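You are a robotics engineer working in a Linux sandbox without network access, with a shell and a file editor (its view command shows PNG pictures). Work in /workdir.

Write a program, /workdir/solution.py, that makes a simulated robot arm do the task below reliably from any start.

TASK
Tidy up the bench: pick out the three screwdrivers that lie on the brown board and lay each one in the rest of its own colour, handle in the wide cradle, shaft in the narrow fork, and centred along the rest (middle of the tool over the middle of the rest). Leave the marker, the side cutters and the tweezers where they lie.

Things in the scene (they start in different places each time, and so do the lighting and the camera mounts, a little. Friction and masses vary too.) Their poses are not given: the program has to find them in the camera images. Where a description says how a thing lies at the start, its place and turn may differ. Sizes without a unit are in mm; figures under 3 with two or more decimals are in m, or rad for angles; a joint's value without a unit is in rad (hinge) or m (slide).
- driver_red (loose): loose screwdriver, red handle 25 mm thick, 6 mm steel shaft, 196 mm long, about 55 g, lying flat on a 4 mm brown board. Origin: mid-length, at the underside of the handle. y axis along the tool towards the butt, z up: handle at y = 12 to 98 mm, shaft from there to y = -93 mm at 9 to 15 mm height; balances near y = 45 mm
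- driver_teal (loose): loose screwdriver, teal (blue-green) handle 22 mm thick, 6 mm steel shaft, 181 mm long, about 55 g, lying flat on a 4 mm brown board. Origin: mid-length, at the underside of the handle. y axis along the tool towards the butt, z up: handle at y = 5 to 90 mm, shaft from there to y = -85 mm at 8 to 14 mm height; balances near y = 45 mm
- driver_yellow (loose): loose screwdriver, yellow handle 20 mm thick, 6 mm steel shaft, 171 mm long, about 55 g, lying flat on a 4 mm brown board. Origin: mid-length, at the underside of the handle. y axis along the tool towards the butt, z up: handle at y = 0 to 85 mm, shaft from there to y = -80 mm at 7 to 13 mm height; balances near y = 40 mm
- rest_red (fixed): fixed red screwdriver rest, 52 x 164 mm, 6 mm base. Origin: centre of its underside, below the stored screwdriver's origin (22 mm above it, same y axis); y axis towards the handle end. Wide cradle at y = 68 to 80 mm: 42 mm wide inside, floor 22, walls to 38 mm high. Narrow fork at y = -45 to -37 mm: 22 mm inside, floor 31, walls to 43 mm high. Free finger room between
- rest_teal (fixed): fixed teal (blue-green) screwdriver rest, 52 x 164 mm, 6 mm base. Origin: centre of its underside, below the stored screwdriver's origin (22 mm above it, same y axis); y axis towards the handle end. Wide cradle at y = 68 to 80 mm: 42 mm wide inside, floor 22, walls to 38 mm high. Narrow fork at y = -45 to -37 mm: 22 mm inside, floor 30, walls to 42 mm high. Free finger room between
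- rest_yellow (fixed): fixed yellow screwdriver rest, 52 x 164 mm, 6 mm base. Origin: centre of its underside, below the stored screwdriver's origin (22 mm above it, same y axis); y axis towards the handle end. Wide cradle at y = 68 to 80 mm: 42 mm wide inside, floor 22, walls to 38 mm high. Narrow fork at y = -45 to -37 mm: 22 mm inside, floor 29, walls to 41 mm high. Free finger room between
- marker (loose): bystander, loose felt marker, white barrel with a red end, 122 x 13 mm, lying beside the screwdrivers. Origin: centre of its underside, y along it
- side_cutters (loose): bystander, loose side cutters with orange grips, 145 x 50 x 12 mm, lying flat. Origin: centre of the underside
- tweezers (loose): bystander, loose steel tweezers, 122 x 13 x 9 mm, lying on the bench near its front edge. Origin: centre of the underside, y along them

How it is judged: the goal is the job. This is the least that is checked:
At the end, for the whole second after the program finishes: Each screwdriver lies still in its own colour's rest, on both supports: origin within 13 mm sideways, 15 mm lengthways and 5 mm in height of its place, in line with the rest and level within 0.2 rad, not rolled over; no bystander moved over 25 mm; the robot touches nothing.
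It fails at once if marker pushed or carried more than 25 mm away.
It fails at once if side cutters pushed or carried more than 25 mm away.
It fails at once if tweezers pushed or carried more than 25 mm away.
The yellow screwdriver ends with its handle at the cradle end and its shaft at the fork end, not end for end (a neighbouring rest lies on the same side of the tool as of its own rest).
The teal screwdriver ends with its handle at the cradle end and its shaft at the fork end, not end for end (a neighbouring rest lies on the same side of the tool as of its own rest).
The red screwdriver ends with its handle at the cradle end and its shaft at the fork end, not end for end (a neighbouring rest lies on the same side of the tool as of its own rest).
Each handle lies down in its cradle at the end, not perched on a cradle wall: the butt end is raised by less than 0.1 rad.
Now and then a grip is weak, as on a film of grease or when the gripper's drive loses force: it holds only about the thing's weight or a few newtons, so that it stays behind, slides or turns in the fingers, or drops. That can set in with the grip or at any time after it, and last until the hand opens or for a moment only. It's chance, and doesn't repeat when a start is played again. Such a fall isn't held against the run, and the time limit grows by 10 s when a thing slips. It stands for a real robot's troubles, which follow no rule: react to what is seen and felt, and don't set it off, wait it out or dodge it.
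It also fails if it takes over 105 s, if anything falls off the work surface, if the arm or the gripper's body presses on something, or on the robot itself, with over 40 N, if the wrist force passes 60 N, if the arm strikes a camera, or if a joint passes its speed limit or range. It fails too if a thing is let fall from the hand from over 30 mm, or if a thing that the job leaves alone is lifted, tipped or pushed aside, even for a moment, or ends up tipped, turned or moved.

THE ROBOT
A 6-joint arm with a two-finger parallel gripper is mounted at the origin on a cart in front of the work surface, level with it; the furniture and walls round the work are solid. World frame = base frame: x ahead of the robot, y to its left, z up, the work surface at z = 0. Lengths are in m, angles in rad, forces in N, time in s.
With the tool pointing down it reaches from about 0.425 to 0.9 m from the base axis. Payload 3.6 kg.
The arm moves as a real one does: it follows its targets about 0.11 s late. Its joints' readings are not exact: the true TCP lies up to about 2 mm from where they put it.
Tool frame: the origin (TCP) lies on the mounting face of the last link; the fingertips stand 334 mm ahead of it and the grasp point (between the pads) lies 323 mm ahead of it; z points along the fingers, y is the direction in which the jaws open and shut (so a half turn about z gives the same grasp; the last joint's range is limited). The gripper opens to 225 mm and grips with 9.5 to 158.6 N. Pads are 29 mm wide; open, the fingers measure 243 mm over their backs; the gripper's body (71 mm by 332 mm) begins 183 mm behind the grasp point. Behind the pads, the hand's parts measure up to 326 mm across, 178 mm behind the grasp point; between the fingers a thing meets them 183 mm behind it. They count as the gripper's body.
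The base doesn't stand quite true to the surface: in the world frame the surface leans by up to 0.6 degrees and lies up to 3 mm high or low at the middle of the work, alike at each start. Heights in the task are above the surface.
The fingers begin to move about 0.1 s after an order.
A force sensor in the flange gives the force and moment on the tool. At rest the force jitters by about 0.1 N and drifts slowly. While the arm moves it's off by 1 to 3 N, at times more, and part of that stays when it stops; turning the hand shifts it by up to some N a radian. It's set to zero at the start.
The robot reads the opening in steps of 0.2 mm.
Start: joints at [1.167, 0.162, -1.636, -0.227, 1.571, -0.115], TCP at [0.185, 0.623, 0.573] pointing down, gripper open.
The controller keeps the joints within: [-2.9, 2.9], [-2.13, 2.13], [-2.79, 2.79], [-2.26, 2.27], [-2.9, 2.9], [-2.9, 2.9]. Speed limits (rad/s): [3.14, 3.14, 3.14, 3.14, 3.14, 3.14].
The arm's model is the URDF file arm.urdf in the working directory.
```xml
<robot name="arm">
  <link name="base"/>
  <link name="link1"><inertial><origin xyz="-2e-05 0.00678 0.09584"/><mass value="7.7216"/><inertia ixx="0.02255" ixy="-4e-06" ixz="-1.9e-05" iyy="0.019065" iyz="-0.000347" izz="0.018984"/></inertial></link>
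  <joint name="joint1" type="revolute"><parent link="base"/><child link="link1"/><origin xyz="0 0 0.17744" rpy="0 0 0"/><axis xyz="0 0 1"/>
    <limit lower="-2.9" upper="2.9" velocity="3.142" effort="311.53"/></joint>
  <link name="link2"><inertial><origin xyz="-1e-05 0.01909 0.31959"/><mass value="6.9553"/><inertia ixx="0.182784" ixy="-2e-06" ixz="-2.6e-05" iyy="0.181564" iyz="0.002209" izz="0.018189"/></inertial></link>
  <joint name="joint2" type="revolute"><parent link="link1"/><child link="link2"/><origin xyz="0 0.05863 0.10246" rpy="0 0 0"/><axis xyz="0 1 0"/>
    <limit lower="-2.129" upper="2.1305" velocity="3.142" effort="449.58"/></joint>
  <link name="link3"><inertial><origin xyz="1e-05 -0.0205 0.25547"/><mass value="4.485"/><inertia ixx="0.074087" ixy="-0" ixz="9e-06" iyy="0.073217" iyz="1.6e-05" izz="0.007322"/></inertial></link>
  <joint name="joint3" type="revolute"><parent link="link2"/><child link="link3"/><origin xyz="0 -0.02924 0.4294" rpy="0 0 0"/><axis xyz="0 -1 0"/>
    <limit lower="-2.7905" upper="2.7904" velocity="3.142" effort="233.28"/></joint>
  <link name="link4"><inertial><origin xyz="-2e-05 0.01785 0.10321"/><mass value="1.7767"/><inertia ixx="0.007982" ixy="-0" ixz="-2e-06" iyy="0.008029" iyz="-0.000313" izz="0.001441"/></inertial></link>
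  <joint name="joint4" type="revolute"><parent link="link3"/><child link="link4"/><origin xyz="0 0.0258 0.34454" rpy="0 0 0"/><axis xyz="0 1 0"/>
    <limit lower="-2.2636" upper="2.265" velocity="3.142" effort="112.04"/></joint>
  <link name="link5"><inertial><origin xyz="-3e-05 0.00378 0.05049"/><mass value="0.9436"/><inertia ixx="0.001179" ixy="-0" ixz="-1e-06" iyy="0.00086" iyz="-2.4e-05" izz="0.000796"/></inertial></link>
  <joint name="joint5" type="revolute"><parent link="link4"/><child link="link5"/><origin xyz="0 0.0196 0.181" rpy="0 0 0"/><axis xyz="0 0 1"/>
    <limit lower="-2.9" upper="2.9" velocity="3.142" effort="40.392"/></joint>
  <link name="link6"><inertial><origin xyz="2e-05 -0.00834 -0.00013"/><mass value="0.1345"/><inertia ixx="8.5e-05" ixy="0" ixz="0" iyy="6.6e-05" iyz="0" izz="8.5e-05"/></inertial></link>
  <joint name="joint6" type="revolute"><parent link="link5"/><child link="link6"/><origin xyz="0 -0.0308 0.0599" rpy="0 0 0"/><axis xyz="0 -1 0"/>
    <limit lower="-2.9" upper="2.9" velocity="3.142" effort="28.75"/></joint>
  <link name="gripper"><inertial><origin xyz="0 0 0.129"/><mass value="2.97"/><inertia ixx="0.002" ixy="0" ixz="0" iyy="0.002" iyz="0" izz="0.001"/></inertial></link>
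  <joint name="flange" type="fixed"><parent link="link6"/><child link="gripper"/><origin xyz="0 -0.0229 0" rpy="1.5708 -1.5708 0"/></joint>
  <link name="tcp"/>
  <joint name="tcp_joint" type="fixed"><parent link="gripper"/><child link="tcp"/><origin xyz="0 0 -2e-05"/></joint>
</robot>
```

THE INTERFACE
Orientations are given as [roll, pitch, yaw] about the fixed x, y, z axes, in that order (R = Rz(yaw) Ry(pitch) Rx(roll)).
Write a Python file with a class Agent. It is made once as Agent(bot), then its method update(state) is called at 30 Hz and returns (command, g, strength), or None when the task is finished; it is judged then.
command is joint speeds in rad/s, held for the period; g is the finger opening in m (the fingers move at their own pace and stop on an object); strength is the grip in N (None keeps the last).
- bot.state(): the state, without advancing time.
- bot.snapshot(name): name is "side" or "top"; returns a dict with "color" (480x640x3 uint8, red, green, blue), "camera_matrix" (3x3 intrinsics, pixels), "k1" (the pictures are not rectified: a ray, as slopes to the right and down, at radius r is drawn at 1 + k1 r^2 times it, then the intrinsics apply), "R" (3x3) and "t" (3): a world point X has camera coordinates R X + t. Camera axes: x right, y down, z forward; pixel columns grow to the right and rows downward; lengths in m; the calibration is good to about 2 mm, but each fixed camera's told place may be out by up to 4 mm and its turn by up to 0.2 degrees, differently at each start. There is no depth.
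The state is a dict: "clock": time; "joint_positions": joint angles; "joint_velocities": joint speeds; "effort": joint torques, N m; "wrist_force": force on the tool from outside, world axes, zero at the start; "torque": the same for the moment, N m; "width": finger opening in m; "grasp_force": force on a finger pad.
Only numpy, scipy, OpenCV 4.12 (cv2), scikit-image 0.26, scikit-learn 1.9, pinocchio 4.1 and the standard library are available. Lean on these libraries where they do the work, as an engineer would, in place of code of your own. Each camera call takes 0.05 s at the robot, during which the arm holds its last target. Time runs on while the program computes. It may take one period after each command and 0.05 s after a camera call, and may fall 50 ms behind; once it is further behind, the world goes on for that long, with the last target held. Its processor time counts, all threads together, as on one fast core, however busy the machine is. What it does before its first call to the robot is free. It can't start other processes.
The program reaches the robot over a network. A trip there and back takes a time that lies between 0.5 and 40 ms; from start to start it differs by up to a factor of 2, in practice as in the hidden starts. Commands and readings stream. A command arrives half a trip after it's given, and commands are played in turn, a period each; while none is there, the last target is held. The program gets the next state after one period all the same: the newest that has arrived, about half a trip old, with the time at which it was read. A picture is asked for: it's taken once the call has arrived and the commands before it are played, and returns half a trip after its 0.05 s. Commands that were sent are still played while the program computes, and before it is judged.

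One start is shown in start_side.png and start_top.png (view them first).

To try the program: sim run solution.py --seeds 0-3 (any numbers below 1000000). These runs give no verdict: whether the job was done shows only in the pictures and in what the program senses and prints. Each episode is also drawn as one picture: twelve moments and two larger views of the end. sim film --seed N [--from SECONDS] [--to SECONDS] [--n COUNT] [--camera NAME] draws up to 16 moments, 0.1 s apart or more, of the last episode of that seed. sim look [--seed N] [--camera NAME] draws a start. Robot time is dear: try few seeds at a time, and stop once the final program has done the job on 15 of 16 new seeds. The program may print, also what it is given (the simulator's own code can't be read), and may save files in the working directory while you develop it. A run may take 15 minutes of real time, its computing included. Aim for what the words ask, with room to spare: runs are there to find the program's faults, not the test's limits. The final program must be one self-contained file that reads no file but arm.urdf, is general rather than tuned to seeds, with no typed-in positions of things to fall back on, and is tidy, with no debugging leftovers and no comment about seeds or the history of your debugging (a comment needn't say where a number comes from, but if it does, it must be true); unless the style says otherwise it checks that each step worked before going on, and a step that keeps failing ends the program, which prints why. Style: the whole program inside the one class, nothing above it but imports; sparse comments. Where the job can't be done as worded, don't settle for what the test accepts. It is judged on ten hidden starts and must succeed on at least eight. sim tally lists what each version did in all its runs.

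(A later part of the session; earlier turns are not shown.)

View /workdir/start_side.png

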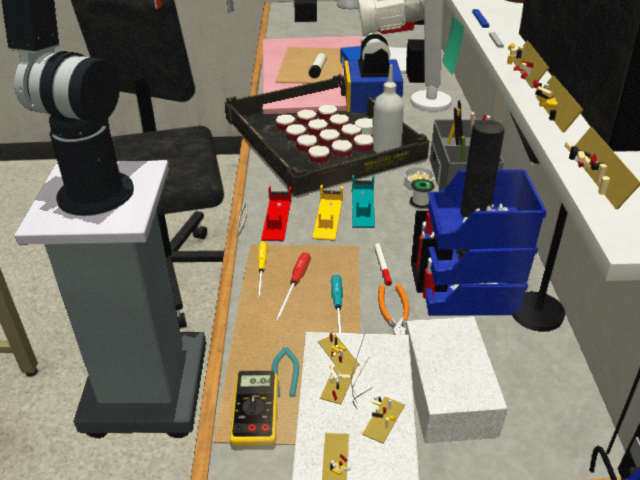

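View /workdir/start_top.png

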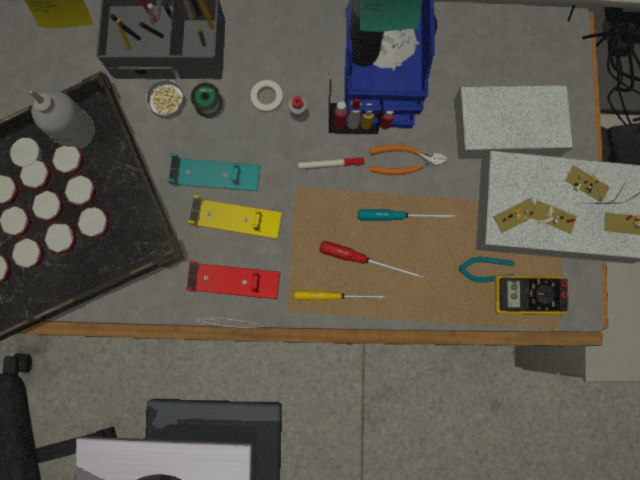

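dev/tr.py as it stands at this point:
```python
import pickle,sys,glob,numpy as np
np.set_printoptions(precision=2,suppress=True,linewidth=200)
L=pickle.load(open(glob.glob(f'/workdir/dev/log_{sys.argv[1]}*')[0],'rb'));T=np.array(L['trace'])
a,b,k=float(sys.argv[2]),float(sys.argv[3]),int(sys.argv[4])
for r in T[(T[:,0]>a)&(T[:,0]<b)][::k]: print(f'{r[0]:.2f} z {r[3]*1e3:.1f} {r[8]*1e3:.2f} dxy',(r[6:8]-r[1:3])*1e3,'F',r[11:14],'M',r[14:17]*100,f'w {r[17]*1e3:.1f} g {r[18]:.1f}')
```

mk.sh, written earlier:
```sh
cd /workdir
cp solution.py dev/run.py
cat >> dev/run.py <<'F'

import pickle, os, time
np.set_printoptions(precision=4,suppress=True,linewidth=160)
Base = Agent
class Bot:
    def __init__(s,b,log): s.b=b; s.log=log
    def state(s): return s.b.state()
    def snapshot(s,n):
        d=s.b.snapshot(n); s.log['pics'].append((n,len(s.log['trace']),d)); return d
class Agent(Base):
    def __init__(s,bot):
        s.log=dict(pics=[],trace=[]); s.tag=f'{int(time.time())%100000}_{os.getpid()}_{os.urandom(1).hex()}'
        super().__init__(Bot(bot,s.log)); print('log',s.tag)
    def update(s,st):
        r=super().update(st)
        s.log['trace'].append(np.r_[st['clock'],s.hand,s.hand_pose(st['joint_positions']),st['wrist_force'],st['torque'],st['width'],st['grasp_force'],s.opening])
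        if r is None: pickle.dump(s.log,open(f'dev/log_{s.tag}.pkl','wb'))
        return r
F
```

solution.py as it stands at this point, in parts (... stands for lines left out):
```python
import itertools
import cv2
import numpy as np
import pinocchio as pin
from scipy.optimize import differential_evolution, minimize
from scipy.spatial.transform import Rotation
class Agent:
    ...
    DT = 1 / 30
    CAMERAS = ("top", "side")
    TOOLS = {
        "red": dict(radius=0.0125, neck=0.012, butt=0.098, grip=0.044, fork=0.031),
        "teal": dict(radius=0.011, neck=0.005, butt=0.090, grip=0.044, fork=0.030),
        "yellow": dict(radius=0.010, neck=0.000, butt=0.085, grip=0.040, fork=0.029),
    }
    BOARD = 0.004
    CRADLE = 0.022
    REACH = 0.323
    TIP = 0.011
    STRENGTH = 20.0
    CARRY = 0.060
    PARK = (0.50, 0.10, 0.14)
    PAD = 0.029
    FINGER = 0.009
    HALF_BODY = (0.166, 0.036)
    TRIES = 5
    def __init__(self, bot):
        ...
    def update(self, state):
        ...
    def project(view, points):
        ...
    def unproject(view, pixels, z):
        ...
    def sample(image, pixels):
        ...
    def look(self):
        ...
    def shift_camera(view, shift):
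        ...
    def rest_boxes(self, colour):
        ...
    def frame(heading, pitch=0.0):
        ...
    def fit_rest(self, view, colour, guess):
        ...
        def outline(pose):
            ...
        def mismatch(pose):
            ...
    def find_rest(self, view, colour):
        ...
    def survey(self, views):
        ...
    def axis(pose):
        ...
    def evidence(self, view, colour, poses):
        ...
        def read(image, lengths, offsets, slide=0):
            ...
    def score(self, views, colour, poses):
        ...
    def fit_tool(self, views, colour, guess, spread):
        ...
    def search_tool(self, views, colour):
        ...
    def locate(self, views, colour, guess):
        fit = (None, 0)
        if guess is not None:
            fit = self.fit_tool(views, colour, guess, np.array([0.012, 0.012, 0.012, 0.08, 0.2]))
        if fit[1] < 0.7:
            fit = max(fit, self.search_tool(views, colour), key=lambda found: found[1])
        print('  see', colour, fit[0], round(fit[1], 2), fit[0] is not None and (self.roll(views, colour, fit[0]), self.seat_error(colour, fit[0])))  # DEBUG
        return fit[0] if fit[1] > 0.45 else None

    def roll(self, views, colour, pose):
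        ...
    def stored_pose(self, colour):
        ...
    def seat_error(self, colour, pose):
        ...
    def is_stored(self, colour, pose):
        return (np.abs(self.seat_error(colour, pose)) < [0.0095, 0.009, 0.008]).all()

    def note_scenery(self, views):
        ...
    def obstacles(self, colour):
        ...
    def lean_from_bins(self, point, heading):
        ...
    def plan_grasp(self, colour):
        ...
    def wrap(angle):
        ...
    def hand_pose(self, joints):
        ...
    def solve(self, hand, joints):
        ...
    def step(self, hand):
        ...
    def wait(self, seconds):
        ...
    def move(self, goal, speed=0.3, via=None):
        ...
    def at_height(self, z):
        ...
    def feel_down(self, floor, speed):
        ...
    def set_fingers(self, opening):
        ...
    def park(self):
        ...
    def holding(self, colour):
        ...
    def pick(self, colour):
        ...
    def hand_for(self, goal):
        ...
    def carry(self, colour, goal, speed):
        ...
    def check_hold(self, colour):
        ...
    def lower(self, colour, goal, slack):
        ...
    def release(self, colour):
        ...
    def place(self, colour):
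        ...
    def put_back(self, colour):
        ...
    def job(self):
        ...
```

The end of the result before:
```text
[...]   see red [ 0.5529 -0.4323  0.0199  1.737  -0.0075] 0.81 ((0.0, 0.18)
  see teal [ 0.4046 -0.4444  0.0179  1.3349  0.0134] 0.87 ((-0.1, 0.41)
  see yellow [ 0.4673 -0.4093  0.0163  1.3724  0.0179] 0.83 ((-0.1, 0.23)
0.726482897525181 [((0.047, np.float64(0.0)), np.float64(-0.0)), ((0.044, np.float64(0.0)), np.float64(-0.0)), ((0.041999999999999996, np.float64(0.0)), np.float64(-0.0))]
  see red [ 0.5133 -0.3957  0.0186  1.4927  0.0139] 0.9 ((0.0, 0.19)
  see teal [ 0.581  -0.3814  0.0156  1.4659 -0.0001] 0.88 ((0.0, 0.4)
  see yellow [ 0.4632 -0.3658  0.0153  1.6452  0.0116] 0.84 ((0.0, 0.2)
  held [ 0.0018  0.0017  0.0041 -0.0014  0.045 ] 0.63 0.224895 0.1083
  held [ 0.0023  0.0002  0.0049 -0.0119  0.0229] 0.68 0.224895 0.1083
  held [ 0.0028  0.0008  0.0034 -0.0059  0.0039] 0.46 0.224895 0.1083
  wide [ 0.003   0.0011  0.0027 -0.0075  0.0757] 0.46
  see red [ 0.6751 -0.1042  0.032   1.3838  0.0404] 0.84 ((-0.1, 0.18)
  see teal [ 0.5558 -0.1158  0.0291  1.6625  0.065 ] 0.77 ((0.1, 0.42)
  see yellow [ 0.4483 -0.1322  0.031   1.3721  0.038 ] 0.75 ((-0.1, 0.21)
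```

```bash
cd /workdir; python - <<'E'
s=open('solution.py').read()
s=s.replace('''        return (np.abs(self.seat_error(colour, pose)) < [0.0095, 0.009, 0.008]).all()
''','''        error = self.seat_error(colour, pose)
        return (error > [-0.0095, -0.009, -0.012]).all() and (error < [0.0095, 0.009, 0.008]).all()
''').replace("(self.roll(views, colour, fit[0]), self.seat_error(colour, fit[0])))","self.roll(views, colour, fit[0]), (self.seat_error(colour, fit[0]).ravel()*1000).round(1) if fit[0] is not None and fit[0][1] > -.2 else '')")
open('solution.py','w').write(s)
E
bash dev/mk.sh; sim run dev/run.py --seeds 1-4
```

```text
seed 1: ran (58.03 s, 3.21 s of it while the program computed)
  peaks (forces smoothed over 0.04 s; joint_speed as a share of its limit): {'wrist_N': 18.68, 'joint_speed': 0.6}
  printed:
    log 20056_1385_47
      see red [ 0.5158 -0.4126  0.018   1.6984  0.0383] 0.85 (0.0, 0.15) 
      see teal [ 0.4572 -0.3896  0.0174  1.9388  0.0042] 0.88 (0.0, 0.4) 
      see yellow [ 0.5743 -0.3433  0.0123  1.9166  0.0119] 0.81 (0.1, 0.24) 
      pick teal [ 0.4414 -0.3485  0.0176] 0.044 0.0 lean 0.0 touch -0.0022759187238545614 10.3667
      width 0.02112 19.980081617832184 [2.313  1.6703 2.9144]
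    12.6 s, teal screwdriver: it slipped out while being lifted.
      see red [ 0.5158 -0.4126  0.018   1.6984  0.0383] 0.84 (0.0, 0.14) 
      see teal [ 0.4556 -0.3877  0.0176  1.939   0.0051] 0.88 (0.1, 0.38) 
      see yellow [ 0.5742 -0.3438  0.0127  1.9165  0.0148] 0.81 (0.0, 0.23) 
      pick teal [ 0.4398 -0.3466  0.0178] 0.044 0.0 lean 0.0 touch -2.3956753755660642e-05 19.0167
      width 0.02112 19.986676275730133 [2.5534 2.0025 2.5372]
      held [0.0013 0.0012 0.0015 0.0076 0.02  ] 0.71 0.02112 23.4833
      lower -0.0025624959126407804 0.02112 26.7833
      see red [ 0.5157 -0.4125  0.018   1.699   0.0366] 0.84 (0.0, 0.14) 
      see teal [ 0.6408 -0.1105  0.0294  1.537   0.0258] 0.77 (0.1, 0.4) [ 0.9  2.  -4.7  0.5  1.9 -1.7]
      see yellow [ 0.5749 -0.3466  0.0142  1.9185  0.0251] 0.81 (0.1, 0.19) 
      pick red [ 0.5101 -0.3689  0.0196] 0.047 0.0 lean -0.0 touch -0.00039415076896676116 33.55
      width 0.02343 19.905720055103302 [0.8126 2.2909 8.3805]
      held [ 0.0013  0.0014  0.001  -0.0002 -0.0011] 0.61 0.02343 37.5167
      lower -0.00039829708678150444 0.02343 40.5917
      see red [ 0.5411 -0.1274  0.0324  1.7415  0.0499] 0.82 (0.0, 0.16) [ 1.4  0.8 -4.1 -0.4  0.6  1.6]
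      see teal [ 0.6409 -0.1107  0.0296  1.5425  0.0268] 0.77 (0.1, 0.4) [ 1.2  1.8 -4.5  0.2  1.8 -1.5]
      see yellow [ 0.5749 -0.3464  0.0139  1.9208  0.0273] 0.81 (0.0, 0.18) 
      pick yellow [ 0.5612 -0.3088  0.015 ] 0.041999999999999996 0.0 lean 0.0 touch -0.0010895012702628604 47.2583
      width 0.018645 19.972575902938843 [2.4148 1.9733 7.1929]
      held [ 0.0016  0.0006 -0.0013  0.0103  0.0289] 0.71 0.018645 51.325
      lower 0.0009930516074389134 0.018645 54.2667
      see red [ 0.5412 -0.127   0.0323  1.7409  0.05  ] 0.81 (0.0, 0.18) [ 1.5  1.1 -4.3 -0.2  1.   1.5]
      see teal [ 0.6408 -0.1106  0.0293  1.5369  0.0267] 0.77 (0.1, 0.39) [ 0.9  1.9 -4.8  0.5  1.9 -1.8]
      see yellow [ 0.4338 -0.0981  0.0296  1.5568  0.0231] 0.75 (-0.1, 0.2) [ 0.8  1.  -3.3  2.7  1.  -0.7]
    Done: all three screwdrivers lie in their rests.
seed 2: ran (48.63 s, 2.83 s of it while the program computed)
  peaks (forces smoothed over 0.04 s; joint_speed as a share of its limit): {'wrist_N': 15.72, 'joint_speed': 0.44}
  printed:
    log 20056_1381_65
      see red [ 0.4204 -0.3491  0.017   1.3987  0.0212] 0.89 (-0.1, 0.16) 
      see teal [ 0.5769 -0.3651  0.0158  1.6276  0.012 ] 0.88 (0.1, 0.35) 
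      see yellow [ 0.5321 -0.4393  0.0152  1.6803  0.0157] 0.76 (0.0, 0.17) 
      pick yellow [ 0.5277 -0.3995  0.0158] 0.041999999999999996 0.0 lean -0.0 touch -0.0026151866656632244 10.4667
      width 0.018645 19.97545301914215 [-0.2021  0.9559  3.3628]
      held [0.0028 0.0027 0.0007 0.0112 0.0499] 0.73 0.018645 14.9667
      lower -0.0014168971921082324 0.018645 18.1417
      see red [ 0.4202 -0.3489  0.0169  1.4006  0.0169] 0.89 (0.0, 0.18) 
      see teal [ 0.5769 -0.3648  0.0155  1.6263  0.0096] 0.88 (0.0, 0.39) 
      see yellow [ 0.6386 -0.082   0.0291  1.4478  0.0522] 0.73 (0.0, 0.21) [ 1.4  1.7 -5.   1.3  1.5  1. ]
      pick teal [ 0.5745 -0.3208  0.0159] 0.044 0.0 lean -0.0940923334571052 touch -0.0008385792800126909 24.8667
      width 0.021945 19.48211127659306 [0.1904 0.2783 1.7447]
      held [ 0.003  -0.0011  0.002   0.0121  0.0228] 0.71 0.021945 28.6333
      lower -0.00021640103751412176 0.021945 31.7167
      see red [ 0.4202 -0.3489  0.0169  1.4006  0.0169] 0.89 (0.0, 0.18) 
      see teal [ 0.551  -0.1188  0.031   1.3881  0.0673] 0.77 (0.0, 0.31) [ 0.4  3.1 -4.7  1.5  2.9  3. ]
      see yellow [ 0.639  -0.0819  0.0288  1.4373  0.0504] 0.74 (-0.1, 0.2) [ 1.4  1.8 -5.2  2.5  1.7  0.5]
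      pick red [ 0.4277 -0.3056  0.0176] 0.047 0.0 lean -0.0 touch 0.00019768319583368665 37.9833
      width 0.02343 19.90263730287552 [ 0.4346 -0.6846  2.0237]
      held [ 0.0031 -0.0016  0.0015  0.009   0.0403] 0.56 0.02343 41.6167
      lower -0.0010816173981994387 0.02343 44.7667
      see red [ 0.4379 -0.1287  0.0317  1.4033  0.0303] 0.79 (-0.1, 0.19) [-0.2  2.7 -4.   2.2  2.6 -0.5]
      see teal [ 0.5513 -0.1188  0.0315  1.3912  0.0491] 0.78 (0.0, 0.35) [ 0.8  3.1 -3.5  1.6  3.   2.2]
      see yellow [ 0.6388 -0.082   0.0291  1.4438  0.0527] 0.74 (0.0, 0.19) [ 1.4  1.7 -5.1  1.7  1.6  1. ]
    Done: all three screwdrivers lie in their rests.
seed 3: ran (47.34 s, 2.87 s of it while the program computed)
  peaks (forces smoothed over 0.04 s; joint_speed as a share of its limit): {'wrist_N': 15.52, 'joint_speed': 0.47}
  printed:
    log 20055_1382_e8
      see red [ 0.4286 -0.408   0.0214  1.5298  0.0082] 0.91 (-0.1, 0.19) 
      see teal [ 0.5726 -0.3928  0.018   1.7223  0.0032] 0.89 (0.1, 0.39) 
      see yellow [ 0.5155 -0.3806  0.0158  1.7818  0.0189] 0.85 (0.1, 0.19) 
      pick teal [ 0.566  -0.3493  0.0182] 0.044 0.0 lean -0.0731064971676668 touch -0.003209855153955908 10.3833
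      width 0.02178 19.545657383278012 [-0.9043  0.2489  0.6099]
      held [ 0.0024  0.0013 -0.0003  0.0132  0.0317] 0.71 0.02178 14.5833
      lower -0.0013831691192413634 0.02178 17.8083
      see red [ 0.4286 -0.408   0.0216  1.5303  0.0051] 0.91 (-0.1, 0.17) 
      see teal [ 0.6762 -0.1044  0.0284  1.4424  0.0429] 0.77 (0.0, 0.36) [ 1.3  1.6 -6.4  1.3  1.5 -1.5]
      see yellow [ 0.5156 -0.3809  0.0162  1.7807  0.015 ] 0.85 (0.0, 0.22) 
      pick red [ 0.4304 -0.3641  0.0218] 0.047 0.0 lean -0.0 touch None 24.3667
      width 0.023595 19.772202372550964 [-0.4809  0.1524  0.7342]
      held [ 0.0025  0.0013 -0.0032  0.0159  0.0324] 0.65 0.023595 27.4333
      lower 0.002589254683084012 0.023595 30.2083
      see red [ 0.5369 -0.1345  0.0332  1.5868  0.0474] 0.81 (-0.1, 0.2) [ 0.1  0.  -3.3  1.5 -0.1  2.2]
      see teal [ 0.676  -0.1045  0.029   1.4432  0.0365] 0.78 (0.0, 0.4) [ 1.1  1.5 -5.5  1.1  1.4 -1.3]
      see yellow [ 0.5156 -0.3811  0.0163  1.7859  0.0174] 0.85 (0.1, 0.22) 
      pick yellow [ 0.507 -0.342  0.017] 0.041999999999999996 0.0 lean -0.0 touch 0.00040101393035344574 36.525
      width 0.018645 19.984370470046997 [-1.2441 -0.2284  6.5571]
      held [ 0.0024  0.002  -0.0022  0.0018  0.0174] 0.66 0.018645 40.3917
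      lower 0.0003045823123273769 0.018645 43.45
      see red [ 0.537  -0.1345  0.0333  1.5875  0.046 ] 0.81 (-0.1, 0.2) [ 0.2  0.1 -3.1  1.6 -0.1  2.2]
      see teal [ 0.6759 -0.1045  0.0288  1.4414  0.0429] 0.78 (0.0, 0.4) [ 0.9  1.5 -5.9  1.1  1.4 -1. ]
      see yellow [ 0.4325 -0.1401  0.0316  1.5598  0.0083] 0.75 (-0.2, 0.19) [ 1.  -1.6 -0.7  2.5 -1.6  0.2]
    Done: all three screwdrivers lie in their rests.
seed 4: ran (49.78 s, 2.88 s of it while the program computed)
  peaks (forces smoothed over 0.04 s; joint_speed as a share of its limit): {'wrist_N': 15.35, 'joint_speed': 0.35}
  printed:
    log 20055_1383_e9
      see red [ 0.5173 -0.3656  0.0174  1.502   0.0133] 0.87 (-0.1, 0.21) 
      see teal [ 0.5812 -0.3532  0.0154  1.5511  0.0224] 0.85 (0.0, 0.38) 
      see yellow [ 0.4191 -0.4647  0.0115  1.2669  0.0209] 0.83 (0.0, 0.32) 
      pick yellow [ 0.4311 -0.4266  0.0123] 0.041999999999999996 0.0 lean 0.0 touch -0.0018298754562897507 10.3583
      width 0.018645 19.9911367893219 [ 0.51   -0.1837  6.1411]
      held [-0.0028 -0.0024  0.0018 -0.005   0.0376] 0.65 0.018645 15.325
      lower -0.002863370456651068 0.018645 18.6667
      see red [ 0.5173 -0.3656  0.0174  1.502   0.0133] 0.88 (-0.1, 0.2) 
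      see teal [ 0.5813 -0.3532  0.0153  1.5519  0.0235] 0.86 (0.0, 0.39) 
      see yellow [ 0.6602 -0.0881  0.029   1.5547  0.0471] 0.78 (0.0, 0.24) [ 1.6  0.7 -5.  -0.3  0.6  0.4]
      pick teal [ 0.5821 -0.3093  0.0163] 0.044 0.0 lean -0.1519224378987805 touch -0.0017938749186738046 25.5667
      width 0.02244 19.273739504619982 [ 0.2428 -0.0334  1.4492]
      held [-0.0015 -0.0019  0.0008  0.0043  0.0222] 0.67 0.02244 29.2333
      lower -0.0002628426512077259 0.022605 32.3083
      see red [ 0.5173 -0.3656  0.017   1.5014  0.0241] 0.88 (0.0, 0.2) 
      see teal [ 0.545  -0.1302  0.0326  1.4417  0.0484] 0.79 (0.0, 0.41) [ 0.   2.  -2.3  0.5  1.8  3.2]
      see yellow [ 0.6602 -0.0881  0.0294  1.5562  0.0391] 0.78 (0.0, 0.24) [ 1.6  0.7 -4.2 -0.5  0.6  0.3]
      pick red [ 0.5203 -0.3217  0.0181] 0.047 0.0 lean -0.0 touch -0.001182076450492231 38.9667
      width 0.02343 19.973832964897156 [ 0.0924 -0.0891  7.128 ]
      held [-0.0016  0.0009  0.0001 -0.0003 -0.0141] 0.62 0.02343 42.9333
      lower 0.0001913647067295493 0.02343 45.9417
      see red [ 0.4253 -0.1126  0.034   1.4152  0.031 ] 0.81 (0.0, 0.23) [ 1.4 -0.4 -1.8  1.1 -0.4  1.8]
      see teal [ 0.5453 -0.1302  0.0326  1.4461  0.0462] 0.79 (0.0, 0.42) [ 0.5  2.  -2.3  0.5  1.8  3. ]
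      see yellow [ 0.6606 -0.0881  0.029   1.5564  0.046 ] 0.78 (-0.1, 0.24) [ 1.9  0.8 -4.9 -0.1  0.6  0.4]
    Done: all three screwdrivers lie in their rests.
seed 1 drawn, picture: /workdir/pics/film_14_1.png
seed 2 drawn, picture: /workdir/pics/film_14_2.png
seed 3 drawn, picture: /workdir/pics/film_14_3.png
seed 4 drawn, picture: /workdir/pics/film_14_4.png
4 run
```

```bash
cd /workdir/dev; python tr.py 20056_1385 10.2 12.7 2; echo; python tr.py 20056_1385 33.4 35.6 2
```

View /workdir/pics/film_14_1.png

```text
10.23 z 12.1 -348.99 dxy [-441.41  790.12] F [-0.   -0.    1.66] M [222.79  97.87   2.94] w -36.9 g -0.0
10.30 z 11.9 -348.99 dxy [-441.41  790.12] F [-0.   -0.    1.83] M [220.64  72.08   2.69] w -37.1 g -0.0
10.37 z 12.8 -349.03 dxy [-441.41  790.17] F [-0.   -0.   -3.43] M [ 859.52 1373.43  210.85] w 2117.5 g -0.3
10.43 z 13.9 -349.03 dxy [-441.41  790.17] F [-0.   -0.   -3.15] M [ 860.99 1387.35  211.63] w 2026.5 g -0.3
10.50 z 16.5 -349.03 dxy [-441.41  790.17] F [-0.   -0.   -3.29] M [ 857.63 1365.83  210.21] w 2040.0 g -0.2
10.57 z 19.4 -348.97 dxy [-441.41  790.11] F [-0.   -0.    3.11] M [143.72 223.37 -21.55] w -344.4 g -0.0
10.63 z 21.3 -347.66 dxy [-441.41  788.85] F [0.   0.   2.41] M [205.47 -80.01   1.02] w -98.3 g -0.0
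10.70 z 21.7 -345.98 dxy [-441.41  787.21] F [0.01 0.   0.32] M [318.49 -53.56  13.31] w 130.0 g -0.0
10.77 z 21.6 -345.83 dxy [-441.41  787.07] F [0.01 0.   1.05] M [267.06 -15.92   3.41] w 9.0 g -0.0
10.83 z 20.9 -346.67 dxy [-441.41  787.88] F [0.   0.   1.43] M [293.51  63.72  -0.24] w -55.7 g -0.0
10.90 z 19.5 -347.40 dxy [-441.41  788.59] F [0.  0.  2.1] M [244.58 125.84  -2.62] w -82.3 g -0.0
10.97 z 17.7 -347.58 dxy [-441.41  788.76] F [0.   0.   1.48] M [262.25 -14.04   0.24] w -27.9 g -0.0
11.03 z 15.9 -347.59 dxy [-441.41  788.77] F [0.   0.   1.29] M [303.39 -81.58   5.5 ] w 14.5 g -0.0
11.10 z 14.6 -348.73 dxy [-441.41  789.88] F [-0.   -0.    1.59] M [253.58 120.03   0.86] w -80.8 g -0.0
11.17 z 13.9 -350.00 dxy [-441.41  791.1 ] F [-0.   -0.    1.81] M [221.64  70.55   1.91] w -57.1 g -0.0
11.23 z 13.7 -350.72 dxy [-441.41  791.8 ] F [-0.01 -0.    1.39] M [234.59  43.66   1.17] w -35.4 g -0.0
11.30 z 13.7 -351.05 dxy [-441.41  792.11] F [-0.01 -0.    1.3 ] M [249.69   5.44   2.1 ] w -27.3 g -0.0
11.37 z 13.7 -351.13 dxy [-441.41  792.2 ] F [-0.01 -0.    1.73] M [257.08  46.71   3.54] w -21.9 g -0.0
11.43 z 13.7 -351.14 dxy [-441.41  792.21] F [-0.01 -0.    1.28] M [244.15  29.72   4.49] w -12.6 g -0.0
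11.50 z 13.7 -350.77 dxy [-441.41  791.84] F [-0.  -0.   1.4] M [200.28  45.99   0.84] w -14.6 g -0.0
11.57 z 13.7 -350.17 dxy [-441.41  791.26] F [-0.   -0.    1.31] M [212.81  -1.36   2.74] w 5.2 g -0.0
11.63 z 13.7 -349.77 dxy [-441.41  790.88] F [-0.   -0.    1.24] M [217.08  40.66   2.19] w -3.0 g -0.0
11.70 z 13.7 -349.60 dxy [-441.41  790.72] F [-0.  -0.   1.4] M [235.52 293.21  18.91] w 67.4 g -0.0
11.77 z 13.7 -349.59 dxy [-441.41  790.71] F [-0.   -0.    2.16] M [198.22 294.16  -2.27] w -149.2 g -0.0
11.83 z 14.0 -349.59 dxy [-441.41  790.71] F [-0.   -0.    2.45] M [165.84 324.   -16.79] w -247.2 g -0.0
11.90 z 15.7 -349.52 dxy [-441.41  790.64] F [-0.   -0.    2.01] M [225.84 122.72  -7.98] w -131.6 g -0.0
11.97 z 19.5 -349.46 dxy [-441.41  790.58] F [-0.   -0.    1.87] M [208.15  36.77   0.34] w -51.8 g -0.0
12.03 z 25.5 -348.86 dxy [-441.41  790.  ] F [-0.   -0.    3.91] M [ 86.81 -48.09 -13.02] w -274.5 g -0.0
12.10 z 33.1 -346.37 dxy [-441.41  787.59] F [0.01 0.   1.99] M [ 341.01 -340.93    6.68] w 16.9 g -0.0
12.17 z 41.7 -345.01 dxy [-441.41  786.27] F [0.01 0.   1.2 ] M [ 344.6  -293.82    5.97] w -2.3 g -0.0
12.23 z 50.3 -345.23 dxy [-441.41  786.49] F [0.01 0.   1.16] M [332.68 -48.12  -1.39] w -25.1 g -0.0
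12.30 z 58.0 -345.51 dxy [-441.41  786.76] F [0.01 0.   2.29] M [250.98  40.46   0.5 ] w -62.5 g -0.0
12.37 z 63.9 -345.72 dxy [-441.41  786.96] F [0.01 0.   1.34] M [206.86   3.38  -0.53] w -46.1 g -0.0
12.43 z 67.7 -345.89 dxy [-441.41  787.13] F [0.01 0.   1.6 ] M [163.67 139.79  -0.17] w -47.8 g -0.0
12.50 z 69.4 -346.02 dxy [-441.41  787.25] F [0.01 0.   0.98] M [279.77 156.84   1.98] w -35.6 g -0.0
12.57 z 69.7 -346.42 dxy [-441.41  787.64] F [0.01 0.   1.69] M [272.62 139.74   2.02] w -36.3 g -0.0
12.63 z 70.3 -347.07 dxy [-441.41  788.27] F [0.   0.   1.51] M [258.66 158.78  -0.69] w -61.0 g -0.0

33.42 z 11.7 -369.19 dxy [-510.1   879.32] F [-0.   -0.    1.03] M [135.17  65.54   2.05] w -26.8 g -0.0
33.48 z 11.4 -369.19 dxy [-510.1   879.32] F [-0.   -0.    0.86] M [138.46 121.77   3.36] w 5.1 g -0.0
33.55 z 12.4 -369.23 dxy [-510.1   879.37] F [-0.   -0.   -4.14] M [ 763.86 1314.88  204.62] w 2206.9 g -0.2
33.62 z 13.5 -369.22 dxy [-510.1   879.38] F [-0.   -0.   -3.95] M [ 723.12 1290.32  201.18] w 2087.2 g -0.2
33.68 z 16.1 -369.22 dxy [-510.1   879.38] F [-0.   -0.   -3.84] M [ 701.42 1290.8   200.81] w 2071.9 g -0.2
33.75 z 19.0 -369.22 dxy [-510.1   879.37] F [-0.   -0.   -2.55] M [ 614.84 1171.83  164.2 ] w 1671.6 g -0.2
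33.82 z 20.9 -368.33 dxy [-510.1   878.38] F [0.   0.   1.57] M [109.85 -38.79  -4.37] w -37.3 g -0.0
33.88 z 21.3 -366.85 dxy [-510.1   876.79] F [0.   0.   0.87] M [124.15  -5.54   3.84] w -15.2 g -0.0
33.95 z 21.2 -366.18 dxy [-510.1   876.06] F [0.01 0.   0.74] M [133.59 -48.13   6.44] w 35.1 g -0.0
34.02 z 20.5 -366.76 dxy [-510.1   876.69] F [0.   0.   1.36] M [111.5   15.33   0.34] w -45.0 g -0.0
34.08 z 19.1 -367.51 dxy [-510.1  877.5] F [0.   0.   1.23] M [141.21  58.78  -2.7 ] w -58.7 g -0.0
34.15 z 17.3 -367.79 dxy [-510.1   877.81] F [0.   0.   1.52] M [154.45  24.07  -0.38] w -69.0 g -0.0
34.22 z 15.5 -367.78 dxy [-510.1  877.8] F [0.  0.  1.1] M [146.38  -9.64   0.03] w -37.7 g -0.0
34.28 z 14.2 -368.41 dxy [-510.1   878.48] F [0.   0.   1.19] M [135.46 130.14  -0.2 ] w -96.4 g -0.0
34.35 z 13.5 -369.68 dxy [-510.1   879.85] F [-0.   -0.    1.45] M [82.36 90.18 -0.66] w -55.6 g -0.0
34.42 z 13.3 -370.35 dxy [-510.1   880.58] F [-0.   -0.    0.83] M [164.21   5.76   0.55] w -35.7 g -0.0
34.48 z 13.3 -370.61 dxy [-510.1   880.86] F [-0.   -0.    1.17] M [138.98  37.23   2.16] w -30.1 g -0.0
34.55 z 13.3 -370.67 dxy [-510.1   880.93] F [-0.  -0.   1.1] M [167.39  58.34   2.77] w -14.3 g -0.0
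34.62 z 13.3 -370.66 dxy [-510.1   880.92] F [-0.   -0.    0.97] M [176.37 101.43   3.54] w -19.0 g -0.0
34.68 z 13.3 -370.63 dxy [-510.1   880.89] F [-0.   -0.    0.94] M [119.56  58.2    0.97] w -12.4 g -0.0
34.75 z 13.3 -370.61 dxy [-510.1   880.87] F [-0.   -0.    0.82] M [116.26  47.2    1.32] w -12.9 g -0.0
34.82 z 13.3 -370.60 dxy [-510.1   880.85] F [-0.   -0.    0.97] M [111.94  37.79   0.9 ] w -11.7 g -0.0
34.88 z 13.3 -370.53 dxy [-510.1   880.78] F [-0.   -0.    0.65] M [188.41 577.96  17.1 ] w 134.7 g -0.0
34.95 z 13.3 -370.53 dxy [-510.1   880.78] F [-0.   -0.    1.01] M [190.72 836.64  25.72] w 148.4 g -0.0
35.02 z 13.6 -370.53 dxy [-510.1   880.78] F [-0.   -0.    0.98] M [222.44 871.54  30.15] w 184.0 g -0.0
35.08 z 15.3 -370.53 dxy [-510.1   880.78] F [-0.   -0.    0.84] M [218.19 863.14  29.29] w 187.8 g -0.0
35.15 z 19.1 -370.53 dxy [-510.1   880.78] F [-0.   -0.    1.02] M [221.37 872.54  29.85] w 191.3 g -0.0
35.22 z 25.1 -370.38 dxy [-510.1  880.6] F [-0.   -0.    2.06] M [-79.08 196.07 -29.71] w -233.7 g -0.0
35.28 z 32.7 -368.27 dxy [-510.1   878.33] F [0.   0.   1.79] M [  85.51 -233.19   -2.14] w -90.6 g -0.0
35.35 z 41.3 -366.11 dxy [-510.1   875.99] F [0.01 0.01 0.06] M [ 223.63 -445.12   11.73] w 131.4 g -0.0
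35.42 z 49.9 -366.15 dxy [-510.1   876.03] F [0.01 0.01 2.08] M [304.22 -96.76  -0.19] w -39.8 g -0.0
35.48 z 57.6 -366.58 dxy [-510.1   876.49] F [0.01 0.   2.07] M [118.82  67.67  -2.03] w -56.2 g -0.0
35.55 z 63.5 -366.80 dxy [-510.1   876.74] F [0.   0.   1.65] M [130.33 -25.21  -1.09] w -46.7 g -0.0
```

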